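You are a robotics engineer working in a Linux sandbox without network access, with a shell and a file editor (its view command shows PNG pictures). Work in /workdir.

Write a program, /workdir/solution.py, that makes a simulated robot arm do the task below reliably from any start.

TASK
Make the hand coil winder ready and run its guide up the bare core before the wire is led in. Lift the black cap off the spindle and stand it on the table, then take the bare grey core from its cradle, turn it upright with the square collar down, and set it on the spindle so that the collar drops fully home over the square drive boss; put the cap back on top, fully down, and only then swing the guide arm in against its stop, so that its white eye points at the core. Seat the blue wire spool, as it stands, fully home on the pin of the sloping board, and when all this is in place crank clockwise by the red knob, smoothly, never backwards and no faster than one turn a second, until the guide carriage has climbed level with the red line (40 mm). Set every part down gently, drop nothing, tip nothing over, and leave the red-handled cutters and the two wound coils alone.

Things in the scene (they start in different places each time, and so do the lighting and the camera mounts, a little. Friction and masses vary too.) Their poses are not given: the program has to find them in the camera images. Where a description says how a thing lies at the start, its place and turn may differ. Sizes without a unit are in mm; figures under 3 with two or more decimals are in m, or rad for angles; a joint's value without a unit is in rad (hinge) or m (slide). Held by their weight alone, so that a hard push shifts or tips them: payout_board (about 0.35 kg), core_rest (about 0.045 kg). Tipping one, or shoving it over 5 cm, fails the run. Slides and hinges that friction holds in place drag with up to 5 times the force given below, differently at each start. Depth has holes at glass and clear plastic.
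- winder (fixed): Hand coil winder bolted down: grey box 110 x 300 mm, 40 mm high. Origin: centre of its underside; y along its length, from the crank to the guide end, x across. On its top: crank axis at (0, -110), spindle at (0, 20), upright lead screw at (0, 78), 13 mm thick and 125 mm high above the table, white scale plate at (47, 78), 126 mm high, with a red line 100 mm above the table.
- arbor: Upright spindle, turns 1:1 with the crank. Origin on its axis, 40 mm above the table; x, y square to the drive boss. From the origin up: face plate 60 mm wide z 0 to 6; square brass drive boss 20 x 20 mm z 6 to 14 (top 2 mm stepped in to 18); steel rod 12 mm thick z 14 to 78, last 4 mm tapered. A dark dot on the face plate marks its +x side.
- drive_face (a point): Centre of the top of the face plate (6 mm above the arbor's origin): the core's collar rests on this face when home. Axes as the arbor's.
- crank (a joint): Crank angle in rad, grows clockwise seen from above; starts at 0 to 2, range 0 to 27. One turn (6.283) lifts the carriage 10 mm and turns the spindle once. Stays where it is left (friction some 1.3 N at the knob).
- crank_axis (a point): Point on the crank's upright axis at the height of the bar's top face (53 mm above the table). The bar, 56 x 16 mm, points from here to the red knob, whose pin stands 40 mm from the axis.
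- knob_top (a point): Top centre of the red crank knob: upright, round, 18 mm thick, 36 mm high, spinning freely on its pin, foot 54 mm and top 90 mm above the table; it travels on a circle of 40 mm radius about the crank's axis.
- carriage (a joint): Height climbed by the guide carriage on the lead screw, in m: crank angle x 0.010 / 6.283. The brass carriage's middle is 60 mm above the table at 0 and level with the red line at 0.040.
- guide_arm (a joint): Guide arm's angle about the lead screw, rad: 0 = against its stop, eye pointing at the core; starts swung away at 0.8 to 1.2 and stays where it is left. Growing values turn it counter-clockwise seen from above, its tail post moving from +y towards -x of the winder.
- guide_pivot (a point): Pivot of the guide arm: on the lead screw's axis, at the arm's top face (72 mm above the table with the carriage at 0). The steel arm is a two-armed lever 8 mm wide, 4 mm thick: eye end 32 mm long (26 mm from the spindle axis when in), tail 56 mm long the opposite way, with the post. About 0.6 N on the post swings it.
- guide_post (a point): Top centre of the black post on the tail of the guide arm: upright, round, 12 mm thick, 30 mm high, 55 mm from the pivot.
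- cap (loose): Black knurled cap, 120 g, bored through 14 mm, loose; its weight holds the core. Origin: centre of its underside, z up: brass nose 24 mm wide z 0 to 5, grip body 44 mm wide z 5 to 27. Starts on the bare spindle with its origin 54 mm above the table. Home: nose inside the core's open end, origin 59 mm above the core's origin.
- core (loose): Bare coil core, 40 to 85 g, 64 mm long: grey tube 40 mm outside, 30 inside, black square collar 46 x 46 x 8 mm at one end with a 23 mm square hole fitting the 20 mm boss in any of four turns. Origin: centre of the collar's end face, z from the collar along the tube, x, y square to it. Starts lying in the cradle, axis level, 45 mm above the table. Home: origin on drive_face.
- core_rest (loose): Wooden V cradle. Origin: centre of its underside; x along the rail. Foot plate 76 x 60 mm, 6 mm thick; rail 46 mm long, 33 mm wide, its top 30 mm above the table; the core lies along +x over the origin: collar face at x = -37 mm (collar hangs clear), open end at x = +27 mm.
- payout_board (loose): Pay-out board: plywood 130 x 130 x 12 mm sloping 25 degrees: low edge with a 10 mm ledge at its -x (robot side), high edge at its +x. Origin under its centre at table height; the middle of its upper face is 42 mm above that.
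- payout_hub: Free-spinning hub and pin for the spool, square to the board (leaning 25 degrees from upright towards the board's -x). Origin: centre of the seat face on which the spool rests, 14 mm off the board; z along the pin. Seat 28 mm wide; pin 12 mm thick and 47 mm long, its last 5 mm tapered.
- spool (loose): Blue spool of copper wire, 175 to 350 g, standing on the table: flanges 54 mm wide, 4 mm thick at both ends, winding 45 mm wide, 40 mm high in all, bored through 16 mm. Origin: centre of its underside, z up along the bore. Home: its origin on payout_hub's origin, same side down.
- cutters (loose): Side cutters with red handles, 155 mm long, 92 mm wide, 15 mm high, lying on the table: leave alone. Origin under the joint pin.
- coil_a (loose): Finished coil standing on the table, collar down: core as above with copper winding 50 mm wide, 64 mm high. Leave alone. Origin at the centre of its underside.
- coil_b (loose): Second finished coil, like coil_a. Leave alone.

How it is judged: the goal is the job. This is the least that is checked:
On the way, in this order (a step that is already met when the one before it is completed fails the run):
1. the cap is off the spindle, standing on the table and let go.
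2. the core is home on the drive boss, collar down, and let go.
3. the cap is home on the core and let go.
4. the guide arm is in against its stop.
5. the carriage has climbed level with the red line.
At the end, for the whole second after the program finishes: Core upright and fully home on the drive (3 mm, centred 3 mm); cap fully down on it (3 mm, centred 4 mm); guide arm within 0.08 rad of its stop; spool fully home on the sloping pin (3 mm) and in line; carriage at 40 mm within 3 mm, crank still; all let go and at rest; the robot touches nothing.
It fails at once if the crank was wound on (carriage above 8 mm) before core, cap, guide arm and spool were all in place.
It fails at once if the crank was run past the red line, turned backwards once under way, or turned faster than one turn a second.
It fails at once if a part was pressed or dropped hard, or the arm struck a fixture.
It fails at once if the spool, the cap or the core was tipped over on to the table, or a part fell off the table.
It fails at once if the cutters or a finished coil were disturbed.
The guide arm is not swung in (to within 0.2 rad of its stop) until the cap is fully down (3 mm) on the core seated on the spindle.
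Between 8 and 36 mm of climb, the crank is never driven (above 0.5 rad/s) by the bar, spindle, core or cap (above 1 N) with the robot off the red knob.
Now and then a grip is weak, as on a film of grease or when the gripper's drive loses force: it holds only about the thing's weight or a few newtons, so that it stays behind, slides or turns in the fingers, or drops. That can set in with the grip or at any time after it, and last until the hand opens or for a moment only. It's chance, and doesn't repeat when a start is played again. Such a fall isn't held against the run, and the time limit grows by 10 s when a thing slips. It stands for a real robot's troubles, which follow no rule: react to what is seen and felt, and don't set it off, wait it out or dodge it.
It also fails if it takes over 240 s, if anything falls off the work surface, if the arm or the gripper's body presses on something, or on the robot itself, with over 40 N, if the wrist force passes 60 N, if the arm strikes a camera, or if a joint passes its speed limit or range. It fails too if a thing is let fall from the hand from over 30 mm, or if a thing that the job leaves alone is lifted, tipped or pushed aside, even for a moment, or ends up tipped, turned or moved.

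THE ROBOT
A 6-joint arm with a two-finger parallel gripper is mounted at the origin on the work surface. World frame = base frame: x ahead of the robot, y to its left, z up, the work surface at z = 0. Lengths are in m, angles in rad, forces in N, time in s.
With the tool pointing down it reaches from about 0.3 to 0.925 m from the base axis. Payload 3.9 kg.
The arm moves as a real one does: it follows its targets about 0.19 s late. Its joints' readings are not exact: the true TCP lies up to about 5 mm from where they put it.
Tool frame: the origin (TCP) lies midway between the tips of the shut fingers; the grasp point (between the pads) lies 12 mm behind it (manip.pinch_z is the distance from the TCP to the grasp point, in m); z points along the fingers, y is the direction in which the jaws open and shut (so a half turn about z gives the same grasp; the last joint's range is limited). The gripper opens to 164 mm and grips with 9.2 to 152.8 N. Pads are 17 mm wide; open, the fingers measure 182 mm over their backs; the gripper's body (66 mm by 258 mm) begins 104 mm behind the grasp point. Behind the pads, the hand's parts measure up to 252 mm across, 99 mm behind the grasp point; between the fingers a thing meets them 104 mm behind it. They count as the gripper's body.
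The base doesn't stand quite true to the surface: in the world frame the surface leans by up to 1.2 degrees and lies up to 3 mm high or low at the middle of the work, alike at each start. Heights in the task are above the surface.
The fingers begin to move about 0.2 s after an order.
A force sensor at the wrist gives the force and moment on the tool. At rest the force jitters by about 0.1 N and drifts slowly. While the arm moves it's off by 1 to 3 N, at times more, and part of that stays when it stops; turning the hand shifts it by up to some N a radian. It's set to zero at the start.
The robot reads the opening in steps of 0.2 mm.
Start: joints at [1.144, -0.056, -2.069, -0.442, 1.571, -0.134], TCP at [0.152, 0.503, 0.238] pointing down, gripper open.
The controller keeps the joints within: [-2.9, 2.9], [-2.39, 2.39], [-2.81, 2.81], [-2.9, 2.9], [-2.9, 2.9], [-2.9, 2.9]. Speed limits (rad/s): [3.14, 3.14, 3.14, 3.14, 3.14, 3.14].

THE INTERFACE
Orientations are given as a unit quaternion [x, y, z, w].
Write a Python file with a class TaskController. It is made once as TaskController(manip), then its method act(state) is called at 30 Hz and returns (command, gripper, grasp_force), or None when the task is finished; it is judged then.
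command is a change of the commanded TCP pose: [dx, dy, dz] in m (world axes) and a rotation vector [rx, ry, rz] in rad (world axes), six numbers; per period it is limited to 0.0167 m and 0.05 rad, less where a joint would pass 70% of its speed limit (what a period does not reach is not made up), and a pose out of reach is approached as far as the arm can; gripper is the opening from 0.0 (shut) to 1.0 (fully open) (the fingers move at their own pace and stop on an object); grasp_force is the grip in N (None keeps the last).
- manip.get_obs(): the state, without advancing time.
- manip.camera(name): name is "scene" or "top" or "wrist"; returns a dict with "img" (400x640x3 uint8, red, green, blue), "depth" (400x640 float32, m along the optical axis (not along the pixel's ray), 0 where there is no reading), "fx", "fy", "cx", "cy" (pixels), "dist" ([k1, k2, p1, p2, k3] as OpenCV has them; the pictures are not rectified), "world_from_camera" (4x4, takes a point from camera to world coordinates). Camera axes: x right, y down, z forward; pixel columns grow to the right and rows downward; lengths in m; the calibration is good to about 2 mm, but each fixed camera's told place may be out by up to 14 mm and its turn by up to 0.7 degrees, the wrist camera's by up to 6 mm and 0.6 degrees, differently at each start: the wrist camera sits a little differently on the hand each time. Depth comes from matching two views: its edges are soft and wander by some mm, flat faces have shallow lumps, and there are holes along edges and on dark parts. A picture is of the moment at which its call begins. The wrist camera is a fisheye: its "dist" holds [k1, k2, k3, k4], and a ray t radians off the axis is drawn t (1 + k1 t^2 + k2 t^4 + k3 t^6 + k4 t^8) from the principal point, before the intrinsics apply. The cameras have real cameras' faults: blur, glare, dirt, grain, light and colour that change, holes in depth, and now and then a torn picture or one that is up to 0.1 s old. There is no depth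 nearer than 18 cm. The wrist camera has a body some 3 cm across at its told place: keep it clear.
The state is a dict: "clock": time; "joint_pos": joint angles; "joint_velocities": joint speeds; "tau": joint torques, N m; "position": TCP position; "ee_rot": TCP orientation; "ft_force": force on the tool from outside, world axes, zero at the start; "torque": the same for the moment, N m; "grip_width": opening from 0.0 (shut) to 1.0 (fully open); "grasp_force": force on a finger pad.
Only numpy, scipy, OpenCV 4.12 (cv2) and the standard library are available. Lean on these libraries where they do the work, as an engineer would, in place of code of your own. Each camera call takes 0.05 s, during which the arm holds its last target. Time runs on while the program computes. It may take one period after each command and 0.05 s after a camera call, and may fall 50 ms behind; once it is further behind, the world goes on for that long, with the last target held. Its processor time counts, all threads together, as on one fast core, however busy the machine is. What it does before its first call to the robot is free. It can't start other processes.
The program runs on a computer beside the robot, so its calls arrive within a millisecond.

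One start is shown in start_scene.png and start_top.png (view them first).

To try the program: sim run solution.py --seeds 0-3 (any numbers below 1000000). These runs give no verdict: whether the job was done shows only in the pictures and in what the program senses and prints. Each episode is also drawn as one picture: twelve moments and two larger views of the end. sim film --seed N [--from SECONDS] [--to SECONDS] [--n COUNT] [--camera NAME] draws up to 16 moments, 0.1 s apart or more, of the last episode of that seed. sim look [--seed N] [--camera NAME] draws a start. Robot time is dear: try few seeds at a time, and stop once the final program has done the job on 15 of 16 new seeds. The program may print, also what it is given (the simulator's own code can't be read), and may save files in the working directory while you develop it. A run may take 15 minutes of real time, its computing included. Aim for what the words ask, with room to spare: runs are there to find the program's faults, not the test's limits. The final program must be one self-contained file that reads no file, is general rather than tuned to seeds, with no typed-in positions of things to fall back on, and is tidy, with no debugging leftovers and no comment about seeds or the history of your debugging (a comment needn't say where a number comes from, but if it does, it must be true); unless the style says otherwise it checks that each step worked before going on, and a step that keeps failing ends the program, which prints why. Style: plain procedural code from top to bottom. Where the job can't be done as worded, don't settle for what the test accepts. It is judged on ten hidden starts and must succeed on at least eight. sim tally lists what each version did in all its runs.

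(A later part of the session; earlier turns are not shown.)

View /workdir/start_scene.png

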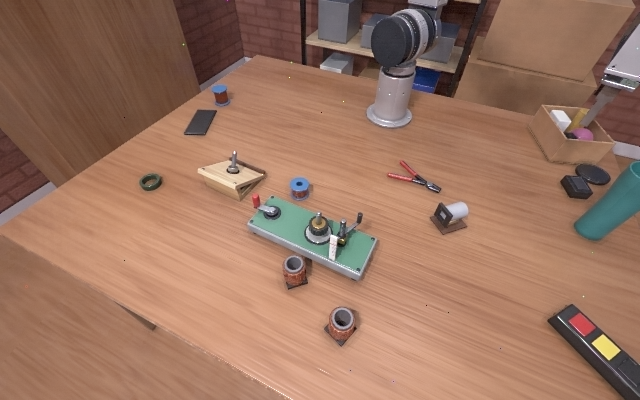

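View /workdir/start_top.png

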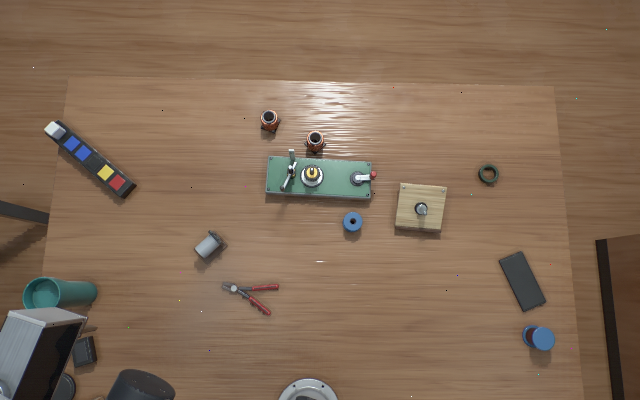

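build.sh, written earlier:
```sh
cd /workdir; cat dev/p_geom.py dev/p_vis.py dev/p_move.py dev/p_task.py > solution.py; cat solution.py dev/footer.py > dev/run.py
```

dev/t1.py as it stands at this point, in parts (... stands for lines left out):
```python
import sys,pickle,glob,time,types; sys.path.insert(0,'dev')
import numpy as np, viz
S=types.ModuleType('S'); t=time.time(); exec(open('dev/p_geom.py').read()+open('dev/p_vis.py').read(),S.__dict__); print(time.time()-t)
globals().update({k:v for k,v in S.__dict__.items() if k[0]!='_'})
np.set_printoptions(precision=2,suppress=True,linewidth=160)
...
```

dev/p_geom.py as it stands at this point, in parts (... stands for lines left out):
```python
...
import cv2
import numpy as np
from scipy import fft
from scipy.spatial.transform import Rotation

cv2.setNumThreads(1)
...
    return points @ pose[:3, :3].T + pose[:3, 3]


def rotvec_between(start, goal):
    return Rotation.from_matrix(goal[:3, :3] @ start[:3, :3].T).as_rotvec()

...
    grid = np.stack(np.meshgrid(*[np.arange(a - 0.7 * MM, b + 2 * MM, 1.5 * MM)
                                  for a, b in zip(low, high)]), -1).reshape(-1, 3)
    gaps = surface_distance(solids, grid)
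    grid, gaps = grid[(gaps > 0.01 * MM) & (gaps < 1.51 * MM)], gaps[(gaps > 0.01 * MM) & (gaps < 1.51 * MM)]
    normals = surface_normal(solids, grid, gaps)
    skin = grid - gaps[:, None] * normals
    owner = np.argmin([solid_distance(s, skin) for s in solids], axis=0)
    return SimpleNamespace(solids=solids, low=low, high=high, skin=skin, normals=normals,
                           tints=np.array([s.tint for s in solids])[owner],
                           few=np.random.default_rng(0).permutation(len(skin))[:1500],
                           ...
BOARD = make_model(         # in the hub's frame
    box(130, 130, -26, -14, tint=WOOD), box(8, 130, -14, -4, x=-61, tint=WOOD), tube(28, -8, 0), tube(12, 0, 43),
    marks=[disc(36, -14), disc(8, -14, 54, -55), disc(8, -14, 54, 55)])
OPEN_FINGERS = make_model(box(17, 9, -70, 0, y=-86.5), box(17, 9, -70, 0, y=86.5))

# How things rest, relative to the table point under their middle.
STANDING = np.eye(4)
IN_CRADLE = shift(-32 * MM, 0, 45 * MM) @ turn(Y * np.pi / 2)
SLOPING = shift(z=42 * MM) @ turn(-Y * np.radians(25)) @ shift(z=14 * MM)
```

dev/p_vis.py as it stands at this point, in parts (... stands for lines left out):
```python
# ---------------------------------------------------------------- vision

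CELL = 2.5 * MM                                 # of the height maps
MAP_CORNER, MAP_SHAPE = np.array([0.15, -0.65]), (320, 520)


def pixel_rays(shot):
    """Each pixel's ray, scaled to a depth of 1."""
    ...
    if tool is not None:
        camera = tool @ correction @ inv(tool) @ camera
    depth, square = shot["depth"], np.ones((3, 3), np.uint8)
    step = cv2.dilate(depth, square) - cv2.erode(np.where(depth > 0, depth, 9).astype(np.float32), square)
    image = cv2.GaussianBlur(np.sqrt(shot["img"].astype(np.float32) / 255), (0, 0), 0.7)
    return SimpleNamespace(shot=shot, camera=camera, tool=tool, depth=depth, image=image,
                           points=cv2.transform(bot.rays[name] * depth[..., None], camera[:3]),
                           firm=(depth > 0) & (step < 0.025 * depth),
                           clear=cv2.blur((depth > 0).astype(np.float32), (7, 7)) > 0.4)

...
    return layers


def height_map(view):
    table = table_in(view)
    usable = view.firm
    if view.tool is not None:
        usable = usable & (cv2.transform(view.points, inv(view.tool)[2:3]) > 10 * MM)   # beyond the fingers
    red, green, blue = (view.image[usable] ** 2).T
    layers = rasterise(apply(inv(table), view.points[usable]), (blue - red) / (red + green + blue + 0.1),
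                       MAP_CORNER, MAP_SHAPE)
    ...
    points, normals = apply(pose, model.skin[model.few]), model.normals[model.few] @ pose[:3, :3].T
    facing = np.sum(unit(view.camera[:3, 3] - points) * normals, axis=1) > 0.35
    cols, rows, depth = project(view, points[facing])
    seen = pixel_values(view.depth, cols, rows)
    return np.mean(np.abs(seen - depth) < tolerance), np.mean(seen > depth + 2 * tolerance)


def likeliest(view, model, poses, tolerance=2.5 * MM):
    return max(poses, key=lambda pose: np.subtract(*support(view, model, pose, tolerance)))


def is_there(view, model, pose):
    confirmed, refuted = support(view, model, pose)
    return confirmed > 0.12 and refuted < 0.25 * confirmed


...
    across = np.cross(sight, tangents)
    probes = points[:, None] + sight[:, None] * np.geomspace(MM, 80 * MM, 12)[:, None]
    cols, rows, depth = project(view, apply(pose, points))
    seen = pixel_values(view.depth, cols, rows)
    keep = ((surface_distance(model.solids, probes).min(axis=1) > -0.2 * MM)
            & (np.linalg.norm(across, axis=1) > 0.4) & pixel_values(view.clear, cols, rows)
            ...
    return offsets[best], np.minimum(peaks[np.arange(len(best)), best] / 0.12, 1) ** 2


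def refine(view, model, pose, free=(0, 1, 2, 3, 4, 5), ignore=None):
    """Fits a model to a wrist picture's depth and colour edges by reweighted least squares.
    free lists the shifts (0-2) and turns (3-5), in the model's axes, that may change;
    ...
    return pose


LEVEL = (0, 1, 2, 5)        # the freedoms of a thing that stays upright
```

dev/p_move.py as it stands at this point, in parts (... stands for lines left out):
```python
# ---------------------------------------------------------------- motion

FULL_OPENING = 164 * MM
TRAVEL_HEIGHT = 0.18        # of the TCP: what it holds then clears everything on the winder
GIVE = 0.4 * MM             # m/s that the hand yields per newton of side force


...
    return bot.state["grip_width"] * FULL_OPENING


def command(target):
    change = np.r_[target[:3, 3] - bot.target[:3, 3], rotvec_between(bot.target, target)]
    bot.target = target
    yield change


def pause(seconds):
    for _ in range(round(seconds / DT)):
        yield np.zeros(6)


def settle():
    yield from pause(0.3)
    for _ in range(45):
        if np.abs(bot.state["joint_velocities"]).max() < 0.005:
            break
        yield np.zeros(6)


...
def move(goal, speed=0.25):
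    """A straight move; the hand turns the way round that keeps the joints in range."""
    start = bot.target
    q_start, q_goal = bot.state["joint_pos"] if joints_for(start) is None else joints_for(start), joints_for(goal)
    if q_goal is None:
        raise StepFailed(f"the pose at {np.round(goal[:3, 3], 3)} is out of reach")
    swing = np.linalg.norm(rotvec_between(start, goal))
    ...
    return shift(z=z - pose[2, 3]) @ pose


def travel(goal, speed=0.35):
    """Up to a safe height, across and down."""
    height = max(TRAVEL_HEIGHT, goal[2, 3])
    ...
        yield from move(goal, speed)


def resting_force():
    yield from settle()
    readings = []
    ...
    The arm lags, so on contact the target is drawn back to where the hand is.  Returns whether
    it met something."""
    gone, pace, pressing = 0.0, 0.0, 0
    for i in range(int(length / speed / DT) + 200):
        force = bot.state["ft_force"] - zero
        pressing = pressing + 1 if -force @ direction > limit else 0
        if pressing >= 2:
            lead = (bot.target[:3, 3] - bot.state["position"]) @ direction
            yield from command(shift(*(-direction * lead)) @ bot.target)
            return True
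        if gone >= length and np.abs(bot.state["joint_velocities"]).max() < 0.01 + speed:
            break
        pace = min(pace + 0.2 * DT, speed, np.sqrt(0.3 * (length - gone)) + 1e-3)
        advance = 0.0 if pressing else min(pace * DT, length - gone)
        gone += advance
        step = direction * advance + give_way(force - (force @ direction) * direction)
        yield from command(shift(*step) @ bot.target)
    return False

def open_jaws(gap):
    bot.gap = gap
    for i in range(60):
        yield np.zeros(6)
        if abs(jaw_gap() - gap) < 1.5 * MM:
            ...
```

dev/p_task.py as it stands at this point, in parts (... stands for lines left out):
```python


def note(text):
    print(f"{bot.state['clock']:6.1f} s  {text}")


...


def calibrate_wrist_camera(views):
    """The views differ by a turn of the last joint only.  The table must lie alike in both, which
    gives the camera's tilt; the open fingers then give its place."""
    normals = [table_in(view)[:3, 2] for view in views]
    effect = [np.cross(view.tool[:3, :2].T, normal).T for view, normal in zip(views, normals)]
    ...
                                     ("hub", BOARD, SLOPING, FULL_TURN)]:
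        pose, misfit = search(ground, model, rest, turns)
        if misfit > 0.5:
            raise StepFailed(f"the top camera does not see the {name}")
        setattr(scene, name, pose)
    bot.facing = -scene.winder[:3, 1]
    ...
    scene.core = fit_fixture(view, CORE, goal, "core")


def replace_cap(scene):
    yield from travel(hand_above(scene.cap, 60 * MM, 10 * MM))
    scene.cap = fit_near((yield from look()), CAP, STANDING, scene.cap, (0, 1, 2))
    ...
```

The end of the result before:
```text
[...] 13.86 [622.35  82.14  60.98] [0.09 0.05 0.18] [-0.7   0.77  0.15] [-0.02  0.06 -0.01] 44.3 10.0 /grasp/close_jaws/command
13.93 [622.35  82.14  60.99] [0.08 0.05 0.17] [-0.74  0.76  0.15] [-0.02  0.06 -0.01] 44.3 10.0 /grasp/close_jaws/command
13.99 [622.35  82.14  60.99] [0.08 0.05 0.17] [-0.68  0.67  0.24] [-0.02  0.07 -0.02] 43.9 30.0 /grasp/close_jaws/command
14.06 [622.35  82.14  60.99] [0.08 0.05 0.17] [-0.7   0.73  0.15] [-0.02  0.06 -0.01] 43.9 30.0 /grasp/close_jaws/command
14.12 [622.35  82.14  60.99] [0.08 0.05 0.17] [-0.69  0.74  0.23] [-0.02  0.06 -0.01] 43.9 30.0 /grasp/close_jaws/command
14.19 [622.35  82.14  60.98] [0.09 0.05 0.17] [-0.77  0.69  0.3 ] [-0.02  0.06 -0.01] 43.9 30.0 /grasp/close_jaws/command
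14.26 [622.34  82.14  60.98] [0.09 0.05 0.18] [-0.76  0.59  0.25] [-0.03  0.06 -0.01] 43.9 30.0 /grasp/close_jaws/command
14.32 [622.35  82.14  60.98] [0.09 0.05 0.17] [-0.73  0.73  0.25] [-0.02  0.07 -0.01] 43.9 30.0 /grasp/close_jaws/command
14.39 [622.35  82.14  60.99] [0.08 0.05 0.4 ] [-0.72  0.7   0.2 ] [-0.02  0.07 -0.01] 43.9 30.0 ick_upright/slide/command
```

```bash
cd /workdir; python3 - <<'EOF'
s=open('dev/p_geom.py').read()
s=s.replace("from scipy.spatial.transform import Rotation","from scipy.spatial import cKDTree\nfrom scipy.spatial.transform import Rotation")
s=s.replace('''def rotvec_between(''','''def about(point, rotation):
    return shift(*point) @ rotation @ shift(*-point)


def rotvec_between(''')
s=s.replace('''OPEN_FINGERS = make''','''CRADLE = make_model(box(76, 60, 0, 6), box(46, 33, 6, 30))
OPEN_FINGERS = make''')
s=s.replace('''
# How things rest''','''

def hand_solids(gap):
    """The hand's bulk in the tool frame: fingers, their roots, body, camera and wrist."""
    half = gap / MM / 2
    return [*(box(18, 10, -48, 0, y=side * (half + 5)) for side in (-1, 1)),
            *(box(34, 22, -110, -48, y=side * (half + 11)) for side in (-1, 1)),
            box(70, 262, -260, -108), box(50, 60, -260, -210, x=80), tube(110, -360, -260)]


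# How things rest''')
s=s.replace('''    return SimpleNamespace(solids=solids, low=low, high=high, skin''','''    return SimpleNamespace(solids=solids, low=low, high=high, middle=(low + high) / 2, skin''').replace("middle=(low + high) / 2, skin=skin, normals=normals,\n                           tints","middle=(low + high) / 2,\n                           skin=skin, normals=normals, tints")
s=s.replace('''    grid, gaps = grid[(gaps > 0.01 * MM) & (gaps < 1.51 * MM)], gaps[(gaps > 0.01 * MM) & (gaps < 1.51 * MM)]
''','''    near = (gaps > 0.01 * MM) & (gaps < 1.51 * MM)
    grid, gaps = grid[near], gaps[near]
''')
open('dev/p_geom.py','w').write(s)

s=open('dev/p_vis.py').read()
s=s.replace('''    step = cv2.dilate(depth, square) - cv2.erode(np.where(depth > 0, depth, 9).astype(np.float32), square)
''','''    nearest = cv2.erode(np.where(depth > 0, depth, 9).astype(np.float32), square)
''').replace("(step < 0.025 * depth)","(cv2.dilate(depth, square) - nearest < 0.025 * depth)")
s=s.replace("tool=tool, depth=depth, image=image,","tool=tool, depth=depth, image=image,\n                           nearest=nearest * (depth > 0),")
s=s.replace('''    seen = pixel_values(view.depth, cols, rows)
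    return np.mean(np.abs(seen - depth) < tolerance), np.mean(seen > depth + 2 * tolerance)''','''    return (np.mean(np.abs(pixel_values(view.depth, cols, rows) - depth) < tolerance),
            np.mean(pixel_values(view.nearest, cols, rows) > depth + 1.5 * tolerance))


def agreement(view, model, pose, tolerance=2.5 * MM):
    confirmed, refuted = support(view, model, pose, tolerance)
    return confirmed - 2 * refuted''')
s=s.replace("key=lambda pose: np.subtract(*support(view, model, pose, tolerance)))","key=lambda pose: agreement(view, model, pose, tolerance))")
s=s.replace("return confirmed > 0.12 and refuted < 0.25 * confirmed","return confirmed > 0.15 and refuted < 0.15 * confirmed")
s=s.replace('''def height_map(view):
    table = table_in(view)
    usable = view.firm
    if view.tool is not None:
        usable = usable & (cv2.transform(view.points, inv(view.tool)[2:3]) > 10 * MM)   # beyond the fingers
''','''def scene_pixels(view):
    """The pixels with firm depth that do not show the fingers."""
    if view.tool is None:
        return view.firm
    return view.firm & (cv2.transform(view.points, inv(view.tool)[2:3]) > 10 * MM)


def height_map(view):
    table, usable = table_in(view), scene_pixels(view)
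''')
s=s.replace("free=(0, 1, 2, 3, 4, 5), ignore","free=ANY_WAY, ignore")
s=s.replace('''

LEVEL = (0, 1, 2, 5)        # the freedoms of a thing that stays upright
''','')
s=s.replace('''MAP_CORNER, MAP_SHAPE = np.array([0.15, -0.65]), (320, 520)
''','''MAP_CORNER, MAP_SHAPE = np.array([0.15, -0.65]), (320, 520)
SHIFTS, LEVEL, ANY_WAY = (0, 1, 2), (0, 1, 2, 5), (0, 1, 2, 3, 4, 5)    # freedoms of a fit
''')
open('dev/p_vis.py','w').write(s)

s=open('dev/p_move.py').read()
s=s.replace('''def command(target):
    change = np.r_[target[:3, 3] - bot.target[:3, 3], rotvec_between(bot.target, target)]
    bot.target = target
    yield change


def pause(seconds):
    for _ in range(round(seconds / DT)):
        yield np.zeros(6)
''','''def command(target):
    """One control period.  Jaws that close past the width of what they held have lost it."""
    change = np.r_[target[:3, 3] - bot.target[:3, 3], rotvec_between(bot.target, target)]
    bot.target = target
    yield change
    part = bot.holding
    if part is not None and jaw_gap() < 17 * MM:
        bot.holding, part.lost_at = None, bot.state["position"]
        bot.gap = part.width + 10 * MM
        raise StepFailed(f"the {part.name} slipped out of the fingers")


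def pause(seconds):
    for _ in range(round(seconds / DT)):
        yield from command(bot.target)
''')
s=s.replace("        yield np.zeros(6)\n","        yield from pause(DT)\n")
s=s.replace('''    q_start, q_goal = bot.state["joint_pos"] if joints_for(start) is None else joints_for(start), joints_for(goal)
''','''    q_start, q_goal = joints_for(start), joints_for(goal)
    if q_start is None:
        q_start = bot.state["joint_pos"]
''')
a=s.index("def travel("); b=s.index("def resting_force")
s=s[:a]+'''def travel(goal, height=TRAVEL_HEIGHT, speed=0.35):
    """Up to height, across and down."""
    if bot.target[2, 3] < height - 3 * MM:
        yield from move(at_height(bot.target, height), speed)
    yield from move(at_height(goal, max(height, goal[2, 3])), speed)
    if height > goal[2, 3]:
        yield from move(goal, speed)


'''+s[b:]
s=s.replace("TRAVEL_HEIGHT = 0.18        # of the TCP: what it holds then clears everything on the winder","TRAVEL_HEIGHT = 0.17        # of the fingertips, clear of everything on the winder")
s=s.replace('''            lead = (bot.target[:3, 3] - bot.state["position"]) @ direction
''','''            lead = (bot.target[:3, 3] - bot.state["position"]) @ direction + 0.05 * pace
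''').replace("    for i in range(int(length","    for _ in range(int(length").replace("    for i in range(60):","    for _ in range(60):")
s=s.replace('''        if gone >= length and np.abs(bot.state["joint_velocities"]).max() < 0.01 + speed:
            break
''','''        if gone >= length and np.abs(bot.state["joint_velocities"]).max() < 0.015:
            break
''').replace('''        advance = 0.0 if pressing else min(pace * DT, length - gone)
        gone += advance
''','''        advance = 0.0 if pressing else min(pace * DT, length - gone)
        gone = min(gone + advance + 1e-9, length)
''')
open('dev/p_move.py','w').write(s)
EOF
cat > dev/p_task.py <<'EOF'

# ---------------------------------------------------------------- finding things

FULL_TURN = np.radians(np.arange(0, 360, 15))


def hand_above(point, up, height, back=0.0):
    """The hand pointing down, jaws across the winder.  back moves it away from the camera's side,
    which brings the point into full view."""
    return frame(point + height * up, -up, bot.facing) @ shift(x=-back)


def fit_firmly(view, model, guess, name, free=ANY_WAY):
    pose = refine(view, model, refine(view, model, guess, free), free)
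    if not is_there(view, model, pose):
        raise StepFailed(f"the {name} is not where it should be")
    return pose


def fit_on_table(view, model, rest, guess, name, free):
    """A fixture that rests on the table within a few cm of guess."""
    ground, base = height_map(view), guess @ inv(rest)
    turns = yaw_in(ground.table, base) + np.radians(np.arange(-15, 16, 3))
    return fit_firmly(view, model, search(ground, model, rest, turns, base[:3, 3], 45 * MM)[0], name, free)


def fit_winder(view, scene):
    """The arm's errors change with its posture, so the winder is measured again in each view."""
    guess = frame(scene.winder[:3, 3], table_in(view)[:3, 2], scene.winder[:3, 0])
    return fit_firmly(view, WINDER, guess, "winder", SHIFTS)


def fit_crank(view, winder):
    guesses = [winder @ CRANK_AT @ turn(Z * a) for a in np.arange(0, 2 * np.pi, 0.06)]
    return fit_firmly(view, CRANK, likeliest(view, CRANK, guesses), "crank", LEVEL)


def fit_guide(view, winder):
    """The guide arm's pose, its angle from the stop and the height its carriage has climbed."""
    guesses = [winder @ GUIDE_AT @ shift(z=z * MM) @ turn(Z * a)
               for z in range(0, 45, 4) for a in np.arange(0, 1.4, 0.07)]
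    arm = fit_firmly(view, GUIDE, likeliest(view, GUIDE, guesses, 3 * MM), "guide arm", LEVEL)
    return arm, yaw_in(winder, arm), (inv(winder @ GUIDE_AT) @ arm)[2, 3]


def fit_part(view, part, guess):
    """A loose part within about 15 mm of guess, or None."""
    middle, steps = apply(guess, part.model.middle), np.arange(-12, 13, 4) * MM
    guesses = [shift(x, y) @ about(middle, turn(Z * a)) @ guess for x in steps for y in steps
               for a in ([0.0] if part.round else [0.0, -0.12, 0.12])]
    pose = refine(view, part.model, likeliest(view, part.model, guesses, 3 * MM))
    pose, up = refine(view, part.model, pose), table_in(view)[:3, 2]
    if angle_between(pose[:3, 2], up) < np.radians(2):
        pose = refine(view, part.model, frame(pose[:3, 3], up, pose[:3, 0]), LEVEL)
    return pose if is_there(view, part.model, pose) and agreement(view, part.model, pose) > 0.25 else None


def on_fingers(points):
    x, y, z = apply(inv(bot.target), points).T
    return (np.abs(x) < 12 * MM) & (np.abs(y) > jaw_gap() / 2 - 1.5 * MM) & (z < 4 * MM)


def check_held(view, part):
    """Measures the part's pose in the hand.  Returns whether it is as it was: a weak grip lets it
    slide between the pads or pivot about the jaws' axis."""
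    model, before = part.model, view.tool @ part.held
    pose = refine(view, model, before, ANY_WAY, on_fingers)
    if not is_there(view, model, pose) or distance(pose, before) > 3 * MM:
        pinch, sag = -Z * bot.manip.pinch_z, view.tool[:3, :3].T @ -Z * (1, 0, 1)
        guesses = [view.tool @ shift(*(sag * s * MM)) @ about(pinch, turn(Y * a)) @ part.held
                   for s in range(-8, 37, 4) for a in np.radians(np.arange(-104, 105, 8))]
        moved = refine(view, model, likeliest(view, model, guesses, 4 * MM), ANY_WAY, on_fingers)
        pose = refine(view, model, likeliest(view, model, [pose, moved]), ANY_WAY, on_fingers)
    if not is_there(view, model, pose):
        raise StepFailed(f"the {part.name} cannot be seen in the hand")
    part.held = inv(view.tool) @ pose
    return distance(pose, before) < 1.5 * MM and angle_between(pose[:3, 2], before[:3, 2]) < np.radians(2.5)


def things_in(view, table, lowest):
    """The view's points that stand above the table, levelled on to the given table plane."""
    points = apply(inv(table_in(view)), view.points[scene_pixels(view)])
    return apply(table, points[(points[:, 2] > lowest) & (points[:, 2] < 0.23)])


def obstacles(scene, part):
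    """Points on everything known, other than this part."""
    return np.vstack([scene.fixed] + [apply(other.pose, other.model.skin[other.model.few])
                                      for other in scene.parts if other is not part])


def new_lumps(scene, part, points):
    """The top centres of the lumps among points that nothing known accounts for, largest first."""
    old, now = (rasterise(apply(inv(scene.table), p), np.zeros(len(p)), MAP_CORNER, MAP_SHAPE)[..., 0].copy()
                for p in (obstacles(scene, part), points))
    now = cv2.morphologyEx(now, cv2.MORPH_CLOSE, np.ones((3, 3)))
    fresh = ((now > cv2.dilate(old, np.ones((5, 5))) + 8 * MM) & (now < 0.145)).astype(np.uint8)
    count, labels, stats, centres = cv2.connectedComponentsWithStats(
        cv2.morphologyEx(fresh, cv2.MORPH_OPEN, np.ones((3, 3))))
    areas = stats[:, cv2.CC_STAT_AREA] * CELL ** 2
    return [apply(scene.table, np.r_[MAP_CORNER + centres[i][::-1] * CELL, np.percentile(now[labels == i], 95)])
            for i in sorted(range(1, count), key=lambda i: -areas[i]) if areas[i] > 4e-4]


def fit_lump(view, part, top):
    """Tries the part every way up under the top of a lump."""
    model, guesses, steps = part.model, [], np.arange(-8, 9, 4) * MM
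    attitudes = [np.eye(4), turn(Y * np.pi)] + [turn(Z * yaw) @ turn(Y * np.radians(tilt))
                                                for tilt in (30, 60, 90, 120, 150) for yaw in FULL_TURN[::2]]
    for attitude in attitudes:
        for roll in [0.0] if part.round else [0.0, np.pi / 6, np.pi / 3]:
            pose = attitude @ turn(Z * roll) @ shift(*-model.middle)
            pose = shift(*(top - Z * apply(pose, model.skin[model.few])[:, 2].max())) @ pose
            guesses.append(likeliest(view, model, [shift(x, y) @ pose for x in steps for y in steps], 4 * MM))
    guesses.sort(key=lambda pose: -agreement(view, model, pose, 4 * MM))
    fits = [refine(view, model, pose) for pose in guesses[:12]]
    pose = fit_part(view, part, likeliest(view, model, fits, 1.5 * MM))
    if pose is not None and model is SPOOL and pose[2, 2] < 0:      # its two ends look alike
        pose = pose @ about(model.middle, turn(Y * np.pi))
    return pose


def seek(scene, part):
    """Finds a part that has slipped: where it was or was going, else near where it was lost,
    else anywhere that the top camera shows something new."""
    def hover(point):
        yield from travel(hand_above(point * (1, 1, 0), scene.up, TRAVEL_HEIGHT, 30 * MM))
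        return (yield from look())

    view = yield from hover(part.lost_at)
    fits = [fit_part(view, part, seat) for seat in (part.pose, part.home) if seat is not None]
    fits = [pose for pose in fits if pose is not None and agreement(view, part.model, pose) > 0.45]
    if fits:
        return likeliest(view, part.model, fits)
    for camera in ("wrist", "top"):
        if camera == "wrist":
            points = things_in(view, scene.table, 6 * MM)
        else:
            yield from travel(scene.lookout, scene.lookout[2, 3])
            yield from settle()
            points = things_in(make_view(photograph("top"), "top"), scene.table, 12 * MM) + scene.top_error
        for lump in new_lumps(scene, part, points)[:2]:
            view = yield from hover(lump)
            tops = new_lumps(scene, part, things_in(view, table_in(view), 6 * MM))
            tops = [top for top in tops if np.linalg.norm((top - lump)[:2]) < 50 * MM]
            pose = fit_lump(view, part, tops[0]) if tops else None
            if pose is not None:
                return pose
    raise StepFailed(f"the {part.name} cannot be found")


def calibrate_wrist_camera(views):
    """The views differ by a turn of the last joint only.  The table must lie alike in both, which
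    gives the camera's tilt; the open fingers then give its place."""
    normals = [table_in(view)[:3, 2] for view in views]
    effect = [np.cross(view.tool[:3, :2].T, normal).T for view, normal in zip(views, normals)]
    tilt = np.linalg.lstsq(effect[0] - effect[1], normals[1] - normals[0], rcond=None)[0]
    correction, errors = turn([*tilt, 0]), []
    for view in views:
        view = make_view(view.shot, "wrist", view.tool, correction)
        guesses = [view.tool @ shift(x * MM, y * MM, z * MM)
                   for x in range(-8, 9, 2) for y in range(-8, 9, 2) for z in (-4, 0, 4)]
        fingers = fit_firmly(view, OPEN_FINGERS, likeliest(view, OPEN_FINGERS, guesses, 4 * MM), "hand", LEVEL)
        error = inv(view.tool) @ fingers
        errors.append([*error[:3, 3], yaw_in(np.eye(4), error)])
    error = np.mean(errors, axis=0)
    bot.correction = inv(shift(*error[:3]) @ turn(Z * error[3])) @ correction


# ---------------------------------------------------------------- handling

JAW_ROOM = 6 * MM           # between each open finger and the part
HOME_WITHIN = 1.5 * MM


def make_part(name, model, pose, width, squeeze, pinch_at, lean):
    """It is gripped pinch_at up its axis, by preference with the fingers at lean to that axis."""
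    return SimpleNamespace(name=name, model=model, pose=pose, width=width, squeeze=squeeze, pinch_at=pinch_at,
                           lean=lean, round=model is not CORE, held=None, home=None, lost_at=None)


def lean_of(part):
    """The angle between the fingers and the held part's axis; positive with the camera towards its foot."""
    return np.arctan2(-part.held[0, 2], -part.held[2, 2])


def hand_fits(scene, tool, gap, points):
    """Whether the arm reaches this pose and its approach, with the hand clear of the table and the points."""
    if joints_for(tool) is None or joints_for(tool @ shift(-20 * MM, 0, -80 * MM)) is None:
        return False
    solids, over_table = hand_solids(gap), inv(scene.table) @ tool
    lowest = min(apply(over_table, s.centre)[2] - np.abs(over_table[2, :3]) @ s.half for s in solids)
    return lowest > -MM and np.sum(surface_distance(solids, apply(inv(tool), points)) < 1.5 * MM) < 4


def plan_grip(scene, part, points):
    """The tool pose nearest to the part's usual grip that has room, whichever way the part lies."""
    axis = part.pose[:3, 2]
    base = frame(part.pose[:3, 3], axis, -bot.facing if abs(axis[2]) > 0.8 else -Z)
    options = [(abs(lean - part.lean) + 0.3 * abs(wrap(spin)), lean, spin)
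               for lean in np.radians([0, 20, 35, 45, 55, 135, -20, -35, -45, -55, -135]) for spin in FULL_TURN]
    for _, lean, spin in sorted(options):
        pinch_at = part.pinch_at if lean == 0 or part.model is not SPOOL else 36 * MM     # by the upper flange
        grip = (base @ turn(Z * spin) @ shift(z=pinch_at) @ turn(Y * (np.pi - lean)) @ shift(z=bot.manip.pinch_z))
        if grip[2, 2] < -0.5 and abs(grip[2, 1]) < 0.5 and hand_fits(scene, grip, part.width + 2 * JAW_ROOM, points):
            return grip
    raise StepFailed(f"there is no room to grip the {part.name}")


def locate(scene, part):
    """Measures a part from just short of its grip.  Returns the view."""
    if part.lost_at is not None:
        part.pose, part.lost_at = (yield from seek(scene, part)), None
    bot.gap = part.width + 2 * JAW_ROOM
    yield from travel(plan_grip(scene, part, obstacles(scene, part)) @ shift(-20 * MM, 0, -80 * MM))
    view = yield from look()
    confirm(view, part, part.pose)
    return view


def confirm(view, part, guess):
    pose = fit_part(view, part, guess)
    if pose is None:
        part.lost_at = guess[:3, 3]
        raise StepFailed(f"the {part.name} is not where it should be")
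    part.pose = pose


def grasp(grip, width, squeeze):
    """Advances the open fingers along their length and closes them.  Returns the force reading
    from before they closed."""
    approach = (grip[:3, 3] - bot.target[:3, 3]) @ grip[:3, 2]
    yield from move(grip @ shift(z=-approach))
    yield from open_jaws(width + 2 * JAW_ROOM)
    zero = yield from resting_force()
    if (yield from slide(grip[:3, 2], approach - 4 * MM, 0.04, 4.0, zero)):
        raise StepFailed("the fingers met something on their way in")
    if (yield from slide(grip[:3, 2], 4 * MM, 0.006, 2.0, zero)):
        yield from move(bot.target @ shift(z=-0.7 * MM))
    zero = yield from resting_force()
    if not (yield from close_jaws(width, squeeze, zero)):
        yield from open_jaws(width + 2 * JAW_ROOM)
        raise StepFailed("the fingers did not close on what they were sent for")
    return zero


def let_go(back_off=50 * MM, room=4 * MM):
    bot.holding = None
    yield from open_jaws(jaw_gap() + 2 * room)
    yield from move(bot.target @ shift(z=-back_off), 0.12)


def spike_through(scene, pose):
    """If a part at pose is on the spindle or the pin, the way off it and how far that is."""
    for spike, top in ((scene.winder @ SPINDLE_AT, ROD_TOP), (scene.hub, PIN_TOP)):
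        x, y, z = apply(inv(spike), pose[:3, 3])
        if np.hypot(x, y) < 12 * MM and -5 * MM < z < top + 5 * MM:
            return spike[:3, 2], top - z + 10 * MM
    return scene.up, 0.0


def take(scene, part, view):
    """Grips a located part, checks that it comes along, and raises it clear of its seat."""
    seen = things_in(view, table_in(view), 5 * MM)[::3]
    seen = seen[surface_distance(part.model.solids, apply(inv(part.pose), seen)) > 8 * MM]
    points = np.vstack([obstacles(scene, part), seen])
    yield from move(plan_grip(scene, part, points) @ shift(z=-50 * MM))
    confirm((yield from look()), part, part.pose)
    zero = yield from grasp(plan_grip(scene, part, points), part.width, part.squeeze)
    gripped, (way_out, length) = bot.target, spike_through(scene, part.pose)
    bot.holding, part.held = part, inv(gripped) @ part.pose
    yield from slide(way_out, 7 * MM, 0.025, 10.0, zero)
    view, expected = (yield from look()), part.held
    try:
        check_held(view, part)
        came_along = distance(part.held, expected) < 3.5 * MM
    except StepFailed:
        came_along = False
    if not came_along:
        bot.holding = None
        yield from slide(-way_out, 7 * MM, 0.008, 2.0, (yield from resting_force()))
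        yield from open_jaws(part.width + 2 * JAW_ROOM)
        raise StepFailed(f"the {part.name} did not come along with the fingers")
    if (yield from slide(way_out, max(length - 7 * MM, 8 * MM), 0.04, 10.0, zero)):
        raise StepFailed(f"the {part.name} is stuck")


def carry(scene, part, goal):
    """Takes the hand to goal, with the part no higher than what lies on the way demands."""
    start, points = bot.target[:2, 3], obstacles(scene, part)
    path = goal[:2, 3] - start
    share = np.clip((points[:, :2] - start) @ path / (path @ path + 1e-9), 0, 1)
    on_the_way = np.linalg.norm(points[:, :2] - start - share[:, None] * path, axis=1) < 65 * MM
    skin = apply(part.held, part.model.skin[part.model.few])
    turning = np.linalg.norm(rotvec_between(bot.target, goal)) > 0.6
    hang = max(np.linalg.norm(skin, axis=1).max() if turning else 0.0,
               *(-(skin @ tool[2, :3]).min() for tool in (bot.target, goal)))
    height = points[on_the_way, 2].max(initial=0.03) + hang + 12 * MM
    yield from travel(goal, max(height, goal[2, 3] if goal[2, 3] > 0.09 else 0.0, 0.12 if turning else 0.0), 0.25)


def set_down(scene, part, wanted):
    """Stands the held part on clear table near wanted, and lets go.  If it is held too far from
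    upright for that, it is laid on its side, from where a second grip can stand it up."""
    def placing(spot, heading):
        lean = lean_of(part)
        tilt = lean if abs(lean) < np.radians(62) else lean - np.sign(lean) * np.pi / 2
        tool = frame(spot, scene.up, -bot.facing) @ turn(Z * heading) @ turn(Y * (np.pi - tilt))
        skin = apply(tool @ part.held, part.model.skin[part.model.few])
        middle = apply(tool @ part.held, part.model.middle)
        return shift(*(spot - middle)[:2], spot[2] - skin[:, 2].min()) @ tool

    points = obstacles(scene, part)
    spots = scene.spots[cKDTree(points[:, :2]).query(scene.spots[:, :2])[0] > 55 * MM]
    spots = spots[np.argsort(np.linalg.norm((spots - wanted)[:, :2], axis=1))]
    choices = ((spot, heading) for spot in spots[:150] for heading in (0, -0.8, 0.8, np.pi))
    place = next((c for c in choices if hand_fits(scene, placing(*c), part.width + 2 * JAW_ROOM, points)), None)
    if place is None:
        raise StepFailed(f"there is no clear place for the {part.name}")
    yield from carry(scene, part, shift(z=40 * MM) @ placing(*place))
    for height in (10 * MM, 5 * MM, 5 * MM):
        try:
            steady = check_held((yield from look()), part)
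        except StepFailed:
            if bot.holding is None:
                raise
            break
        yield from move(shift(z=height) @ placing(*place), 0.1)
        if steady and height == 5 * MM:
            break
    drop = bot.target[2, 3] - placing(*place)[2, 3]
    yield from slide(-scene.up, drop + 6 * MM, 0.005, 1.5, (yield from resting_force()))
    part.pose = tool_pose(bot.state) @ part.held
    yield from let_go(60 * MM)
    confirm((yield from look()), part, part.pose)


def is_home(pose, home):
    x, y, z = apply(inv(home), pose[:3, 3])
    return abs(z) < HOME_WITHIN and np.hypot(x, y) < 3 * MM and angle_between(pose[:3, 2], home[:3, 2]) < 0.07


def thread(scene, part, aim, stages):
    """Lowers the held part over a rod to its home, lets go and checks it.  aim measures that home
    in a view; stages are the heights above it at which to look again, each with the speed down to it."""
    setbacks, bumped = 0, False
    while True:
        view = yield from look()
        steady = check_held(view, part)
        part.home = aim(view)
        height = apply(inv(part.home), (view.tool @ part.held)[:3, 3])[2]
        if height < HOME_WITHIN:
            break
        setbacks += bumped or not steady
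        if setbacks > 3 or not usable_grip(part):
            raise StepFailed(f"the {part.name} does not go home")
        if bumped:
            height += 3 * MM
            yield from move(shift(*(3 * MM * part.home[:3, 2])) @ bot.target)
        yield from move(part.home @ shift(z=height) @ inv(part.held), 0.1)
        bumped = False
        if steady:
            stop, speed = next(stage for stage in stages if stage[0] < height - 2 * MM)
            bumped = yield from slide(-part.home[:3, 2], height - stop, speed, 1.5 + 60 * speed,
                                      (yield from resting_force()))
    part.pose = view.tool @ part.held
    yield from let_go(55 * MM, 3 * MM)
    view = yield from look()
    confirm(view, part, part.pose)
    if not is_home(part.pose, aim(view)):
        raise StepFailed(f"the {part.name} is not fully home")


def usable_grip(part):
    """Whether the hand would stay clear of the fixtures with the part at home."""
    return np.radians(-21) < lean_of(part) < part.lean + np.radians(21 if part.round else 13)


def fetch(scene, part, aim):
    """Gets the part into the hand with a usable grip.  Returns False if it turns out to be home."""
    for _ in range(3):
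        view = yield from locate(scene, part)
        if part.home is not None and distance(part.pose, part.home) < 10 * MM and is_home(part.pose, aim(view)):
            return False
        yield from take(scene, part, view)
        if usable_grip(part):
            return True
        yield from set_down(scene, part, bot.target[:3, 3])
    raise StepFailed(f"the {part.name} cannot be gripped the right way up")


def free_hand(scene):
    """After a failure: sets down what is held and backs away."""
    part = bot.holding
    if part is None:
        yield from open_jaws(max(bot.gap, 30 * MM))
        yield from move(bot.target @ shift(z=-min(60 * MM, max(TRAVEL_HEIGHT - bot.target[2, 3], 0))), 0.1)
    else:
        way_out, length = spike_through(scene, bot.target @ part.held)
        yield from slide(way_out, length, 0.025, 10.0, (yield from resting_force()))
        yield from set_down(scene, part, bot.target[:3, 3])


# ---------------------------------------------------------------- the steps of the job

def survey(scene):
    """Finds the parts from above, calibrates the wrist camera and maps the table."""
    if bot.target[2, 3] < scene.lookout[2, 3] or distance(bot.target, scene.lookout) > 0.05:
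        yield from travel(scene.lookout, scene.lookout[2, 3])
        yield from settle()
    top = make_view(photograph("top"), "top")
    ground, rough = height_map(top), {}
    for name, model, rest, turns in [("winder", WINDER, STANDING, np.radians(np.arange(0, 360, 6))),
                                     ("core", CORE, IN_CRADLE, FULL_TURN), ("spool", SPOOL, STANDING, [0.0]),
                                     ("board", BOARD, SLOPING, FULL_TURN)]:
        rough[name], misfit = search(ground, model, rest, turns)
        if misfit > 0.5:
            raise StepFailed(f"the top camera does not see the {name}")

    bot.facing, bot.gap, bot.correction = -rough["winder"][:3, 1], FULL_OPENING, np.eye(4)
    across, views = hand_above(apply(rough["winder"], np.array([-0.07, 0.04, 0])), Z, 0.2), []
    for pose in (across @ turn(-Z * np.pi / 2), across):
        yield from travel(pose)
        views.append((yield from look()))
    calibrate_wrist_camera(views)
    views = [make_view(view.shot, "wrist", view.tool, bot.correction) for view in views]
    scene.table = table_in(views[0])
    scene.winder = fit_on_table(views[0], WINDER, STANDING, rough["winder"], "winder", LEVEL)
    scene.up, bot.facing = scene.table[:3, 2], -scene.winder[:3, 1]
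    crank = fit_crank(views[0], scene.winder)
    scene.arbor = scene.winder @ SPINDLE_AT @ turn(Z * yaw_in(scene.winder, crank))

    levelled = scene.table @ inv(ground.table)
    scene.top_error = scene.winder[:3, 3] - (levelled @ rough["winder"])[:3, 3]
    rough = {name: shift(*scene.top_error) @ levelled @ pose for name, pose in rough.items()}
    scene.hub = rough["board"]
    scene.cap = make_part("cap", CAP, scene.arbor @ shift(z=CAP_START), 44 * MM, 30.0, 17.5 * MM, 0.0)
    scene.core = make_part("core", CORE, rough["core"], 40 * MM, 40.0, 42 * MM, np.pi / 4)
    scene.spool = make_part("spool", SPOOL, rough["spool"], 54 * MM, 50.0, 13.5 * MM, 0.0)
    scene.parts = scene.cap, scene.core, scene.spool

    from_top = things_in(top, scene.table, 12 * MM) + scene.top_error
    for model, pose in ((WINDER, scene.winder), (BOARD, scene.hub)):
        from_top = from_top[np.any(np.abs(apply(inv(pose), from_top) - model.middle)
                                   > model.high - model.middle + 12 * MM, axis=1)]
    fixed = np.vstack([from_top] + [things_in(view, scene.table, 5 * MM)[::3] for view in views])
    for part in scene.parts:
        fixed = fixed[surface_distance(part.model.solids, apply(inv(part.pose), fixed))
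                      > (5 if part is scene.cap else 20) * MM]
    cradle = rough["core"] @ inv(IN_CRADLE)
    scene.fixed = np.vstack([fixed] + [apply(pose, model.skin[model.normals[:, 2] > -0.5][::3]) for model, pose
                                       in ((WINDER, scene.winder), (BOARD, scene.hub), (CRADLE, cradle))])
    seen = np.vstack([apply(inv(scene.table), view.points[scene_pixels(view)]) for view in views])
    cells = np.unique(np.rint(seen[np.abs(seen[:, 2]) < 2 * MM, :2] / 0.015), axis=0) * 0.015
    scene.spots = apply(scene.table, np.column_stack([cells, np.zeros(len(cells))]))


def park_cap(scene):
    cap, beside_spindle = scene.cap, apply(scene.winder, np.array([-0.12, 0.04, 0]))

    def standing():
        return abs(apply(inv(scene.table), cap.pose[:3, 3])[2]) < 4 * MM and cap.pose[:3, 2] @ scene.up > 0.99

    for _ in range(3):
        view = yield from locate(scene, cap)
        if not standing():
            yield from take(scene, cap, view)
            yield from set_down(scene, cap, beside_spindle)
        if standing():
            return
    raise StepFailed("the cap does not stand on the table")


def seat_core(scene):
    core = scene.core

    def aim(view):
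        """Of the four turns that fit the boss, the one nearest to the core's own."""
        guess = fit_winder(view, scene) @ SPINDLE_AT @ turn(Z * yaw_in(scene.winder, scene.arbor))
        arbor = refine(view, ARBOR, guess, LEVEL if bot.holding else SHIFTS)
        yaw = yaw_in(arbor, view.tool @ core.held)
        return arbor @ turn(Z * (yaw - wrap(yaw, np.pi / 2))) @ shift(z=DRIVE_FACE)

    if not (yield from fetch(scene, core, aim)):
        return
    crank_side = scene.winder[:3, :3] @ np.array([-0.26, -0.97, 0])     # the hand leans away from the lead screw
    tools = [scene.arbor @ turn(Z * k * np.pi / 2) @ shift(z=ROD_TOP + 16 * MM) @ inv(core.held) for k in range(4)]
    tools = [tool for tool in tools if joints_for(tool) is not None]
    if not tools:
        raise StepFailed("the spindle is out of reach")
    yield from carry(scene, core, max(tools, key=lambda tool: np.cross(tool[:3, 1], -scene.up) @ crank_side))
    yield from thread(scene, core, aim, [(60 * MM, 0.015), (13 * MM, 0.035), (-4 * MM, 0.005)])


def cap_home(winder):
    return frame(apply(winder @ SPINDLE_AT, Z * (DRIVE_FACE + CAP_ON_CORE)), winder[:3, 2], bot.facing)


def facing_like(home, part, tool):
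    """A round part's home, turned about its axis so that the hand faces the usual way."""
    heading = yaw_in(home, frame(home[:3, 3], home[:3, 2], bot.facing))
    jaws = home @ inv(part.held)
    return home @ turn(Z * (heading - yaw_in(home, frame(home[:3, 3], home[:3, 2], np.cross(jaws[:3, 1], -home[:3, 2])))))


def replace_cap(scene):
    cap = scene.cap

    def aim(view):
        return facing_like(cap_home(fit_winder(view, scene)), cap, view.tool)

    if not (yield from fetch(scene, cap, aim)):
        return
    above = facing_like(cap_home(scene.winder), cap, bot.target) @ shift(z=32 * MM) @ inv(cap.held)
    yield from carry(scene, cap, above @ shift(x=-45 * MM))
    yield from thread(scene, cap, aim, [(17 * MM, 0.02), (-4 * MM, 0.005)])


def look_at_guide(scene):
    """Also checks the cap, which must be home before the guide arm or the crank is moved."""
    bot.gap = 30 * MM
    yield from travel(hand_above((scene.winder @ GUIDE_AT)[:3, 3], scene.up, 0.11, 25 * MM))
    view = yield from look()
    winder = fit_winder(view, scene)
    cap = fit_part(view, scene.cap, cap_home(winder))
    if cap is None or not is_home(cap, cap_home(winder)):
        raise StepFailed("the cap is no longer home")
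    return fit_guide(view, winder)


def swing_guide_in(scene):
    """Pushes the post round with one of the two open fingers, and feels for the stop."""
    def astride(angle, height):
        return pivot @ turn(Z * angle) @ shift(0, POST_RADIUS, height) @ turn(Z * np.pi / 2) @ turn(Y * np.pi)

    arm, angle, _ = yield from look_at_guide(scene)
    pivot = arm @ turn(-Z * angle)
    yield from move(astride(angle, 65 * MM))
    zero = yield from resting_force()
    if (yield from slide(-scene.up, 55 * MM, 0.04, 4.0, zero)):
        raise StepFailed("the fingers met something beside the guide post")
    last = min(angle, 0.08 - (jaw_gap() / 2 - 6 * MM) / POST_RADIUS)     # leaves the post just short of the stop
    count = int((angle - last) / 0.4 / DT) + 10
    for i in range(1, count + 1):
        yield from command(astride(angle + (last - angle) * ease(i / count), 10 * MM))
        if np.linalg.norm(bot.state["ft_force"] - zero) > 10:
            break
    inward = pivot[:3, 0]
    yield from slide(inward, 9 * MM, 0.004, 4.0, (yield from resting_force()))
    yield from move(shift(*(-5 * MM * inward)) @ bot.target)
    yield from move(bot.target @ shift(z=-40 * MM))
    _, angle, _ = yield from look_at_guide(scene)
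    note(f"guide arm at {angle:.3f} rad")
    if abs(angle) > 0.04:
        raise StepFailed("the guide arm is not against its stop")


def seat_spool(scene):
    spool = scene.spool

    def aim(view):
        scene.hub = fit_firmly(view, BOARD, scene.hub, "board")
        return facing_like(scene.hub, spool, view.tool)

    yield from travel(hand_above(scene.hub[:3, 3], scene.up, 0.115, 40 * MM))
    scene.hub = fit_on_table((yield from look()), BOARD, SLOPING, scene.hub, "board", ANY_WAY)
    if not (yield from fetch(scene, spool, aim)):
        return
    above = facing_like(scene.hub, spool, bot.target) @ shift(z=PIN_TOP + 18 * MM) @ inv(spool.held)
    yield from carry(scene, spool, above @ shift(x=-45 * MM))
    yield from thread(scene, spool, aim, [(PIN_TOP + 3 * MM, 0.02), (PIN_TOP - 9 * MM, 0.008),
                                          (4 * MM, 0.02), (-4 * MM, 0.004)])


def turn_crank(crank, angle, zero):
    """Takes the gripped knob clockwise round its circle, yielding to forces across the path."""
    axis, arm, gripped_gap = crank[:3, 2], crank[:3, 0] * KNOB_RADIUS, jaw_gap()
    rate = 0.0
    while angle > 0:
        rate = min(rate + 1.5 * DT, 1.8, np.sqrt(3 * angle) + 0.02)
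        angle -= rate * DT
        force = bot.state["ft_force"] - zero
        outward = unit(apply(turn(axis * rate * ARM_LAG), arm))
        step = apply(turn(-axis * rate * DT), arm) - arm
        arm = arm + step
        step = step + give_way((force @ outward) * outward + (force @ axis) * axis)
        yield from command(shift(*step) @ bot.target)
        if abs(jaw_gap() - gripped_gap) > 1.2 * MM or np.linalg.norm(force) > 20:
            bot.gap = 34 * MM
            yield from settle()
            raise StepFailed("the knob slipped in the fingers or jammed")
    yield from settle()


def wind(scene):
    """The carriage's height tells how many turns are left, and the crank's heading the exact angle."""
    _, angle, climb = yield from look_at_guide(scene)
    if abs(angle) > 0.06:
        raise StepFailed("the guide arm is no longer against its stop")
    if climb < RED_LINE - MM:
        yield from travel(hand_above((scene.winder @ CRANK_AT)[:3, 3], scene.up, 0.1, 40 * MM))
        view = yield from look()
        winder = fit_winder(view, scene)
        crank = fit_crank(view, winder)
        wound = climb / CLIMB_PER_RAD + wrap(-yaw_in(winder, crank) - climb / CLIMB_PER_RAD)
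        knob = apply(crank, X * KNOB_RADIUS)
        yield from move(hand_above(knob, scene.up, 55 * MM))
        crank = fit_firmly((yield from look()), CRANK, crank, "crank", LEVEL)
        zero = yield from grasp(hand_above(apply(crank, X * KNOB_RADIUS), scene.up, 17 * MM), 18 * MM, 40.0)
        yield from turn_crank(crank, RED_LINE / CLIMB_PER_RAD - wound, zero)
        yield from let_go()
        _, _, climb = yield from look_at_guide(scene)
    note(f"carriage at {climb / MM:.1f} mm")
    if abs(climb - RED_LINE) > 1.5 * MM:
        raise StepFailed("the carriage is not level with the red line")


def note(text):
    print(f"{bot.state['clock']:6.1f} s  {text}")


def job():
    """Runs the steps in order; each is tried again from a free hand until it works or has failed too often."""
    scene = SimpleNamespace(lookout=bot.target)
    for step in (survey, park_cap, seat_core, replace_cap, swing_guide_in, seat_spool, wind):
        for attempt in range(5):
            try:
                if attempt:
                    yield from free_hand(scene)
                yield from step(scene)
                break
            except StepFailed as reason:
                note(f"{step.__name__}: {reason}")
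        else:
            note(f"giving up: {step.__name__} keeps failing")
            return
        note(f"{step.__name__}: done")


class TaskController:
    def __init__(self, manip):
        bot.manip, bot.rays, bot.correction = manip, {}, np.eye(4)
        bot.gap, bot.squeeze, bot.target, bot.holding = FULL_OPENING, 30.0, None, None
        self.commands = job()

    def act(self, state):
        bot.state = state
        if bot.target is None:
            bot.target = tool_pose(state)
        change = next(self.commands, None)
        return None if change is None else (change, bot.gap / FULL_OPENING, bot.squeeze)
EOF
python3 - <<'EOF'
s=open('/workdir/dev/p_task.py').read()
a=s.index("def facing_like"); b=s.index("def replace_cap")
s=s[:a]+'''def facing_home(home, part):
    """A round part's home, turned about its axis so that the hand holding it faces the usual way."""
    axis = home[:3, 2]
    jaws = (home @ inv(part.held))[:3, 1]
    now, usual = frame(home[:3, 3], axis, np.cross(axis, jaws)), frame(home[:3, 3], axis, bot.facing)
    return home @ turn(Z * yaw_in(now, usual))


'''+s[b:]
s=s.replace("facing_like(cap_home(fit_winder(view, scene)), cap, view.tool)","facing_home(cap_home(fit_winder(view, scene)), cap)").replace("facing_like(cap_home(scene.winder), cap, bot.target)","facing_home(cap_home(scene.winder), cap)").replace("facing_like(scene.hub, spool, view.tool)","facing_home(scene.hub, spool)").replace("facing_like(scene.hub, spool, bot.target)","facing_home(scene.hub, spool)")
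s=s.replace("    if bot.target[2, 3] < scene.lookout[2, 3] or distance(bot.target, scene.lookout) > 0.05:","    if distance(bot.target, scene.lookout) > 0.05:")
open('/workdir/dev/p_task.py','w').write(s)
s=open('/workdir/dev/p_move.py').read()
s=s.replace("GIVE = 0.4","ARM_LAG = 0.19\nGIVE = 0.4")
open('/workdir/dev/p_move.py','w').write(s)
EOF
sh dev/build.sh; python3 -c "
exec(open('dev/rev.py').read()); L=load(); fits(L)" | cut -c1-20,95-
```

```text
  6.4  1 WINDER  [620.35 -0.59] [0.73 0.01]
  6.4  1 CRANK   [630.35 -0.59] [0.67 0.04]
  8.6  3 WINDER  [62.   0.01] [0.56 0.  ]
  8.6  3 CAP     [62 0.01] [0.67 0.06]
 16.9  4 CAP     [62.21 -0.  ] [0.68 0.  ]
 19.1  5 CAP     [50.42 -0.  ] [0.68 0.  ]
 23.5  6 CAP     [50 0.02] [0.82 0.03]
 26.0  7 WINDER  [620.   -0.03] [0.6 0. ]
 26.0  7 ARBOR   [620.   -0.03] [0.73 0.  ]
 29.7  8 CORE    [4440.61  -0.62] [0.61 0.02]
 30.8  9 CORE    [4440.51   0.09] [0.58 0.01]
 36.4 10 CORE    [4440.62  -0.  ] [0.49 0.  ]
 40.3 11 CORE    [62.66  -0.  ] [0.51 0.  ]
 40.3 11 WINDER  [6240.73  -0.24] [0.45 0.  ]
 40.3 11 ARBOR   [62.73  -0.24] [0.82 0.  ]
 43.5 12 CORE    [62.61  -0.  ] [0.5  0.01]
 43.5 12 ARBOR   [62.66  -0.  ] [0.43 0.  ]
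 48.8 13 CORE    [62.5    0.41] [0.55 0.  ]
 52.0 14 CAP     [502 -0.04] [0.82 0.04]
 57.4 15 CAP     [5041 0.  ] [0.7  0.01]
 59.6 16 CAP     [6108 0.  ] [0.68 0.  ]
 59.6 16 WINDER  [620.41 -0.01] [0.46 0.  ]
 66.1 17 CAP     [6207 0.02] [0.85 0.01]
 68.2 18 WINDER  [620.01 -0.02] [0.38 0.  ]
 68.2 18 GUIDE   [6101 -0.02] [0.56 0.05]
```

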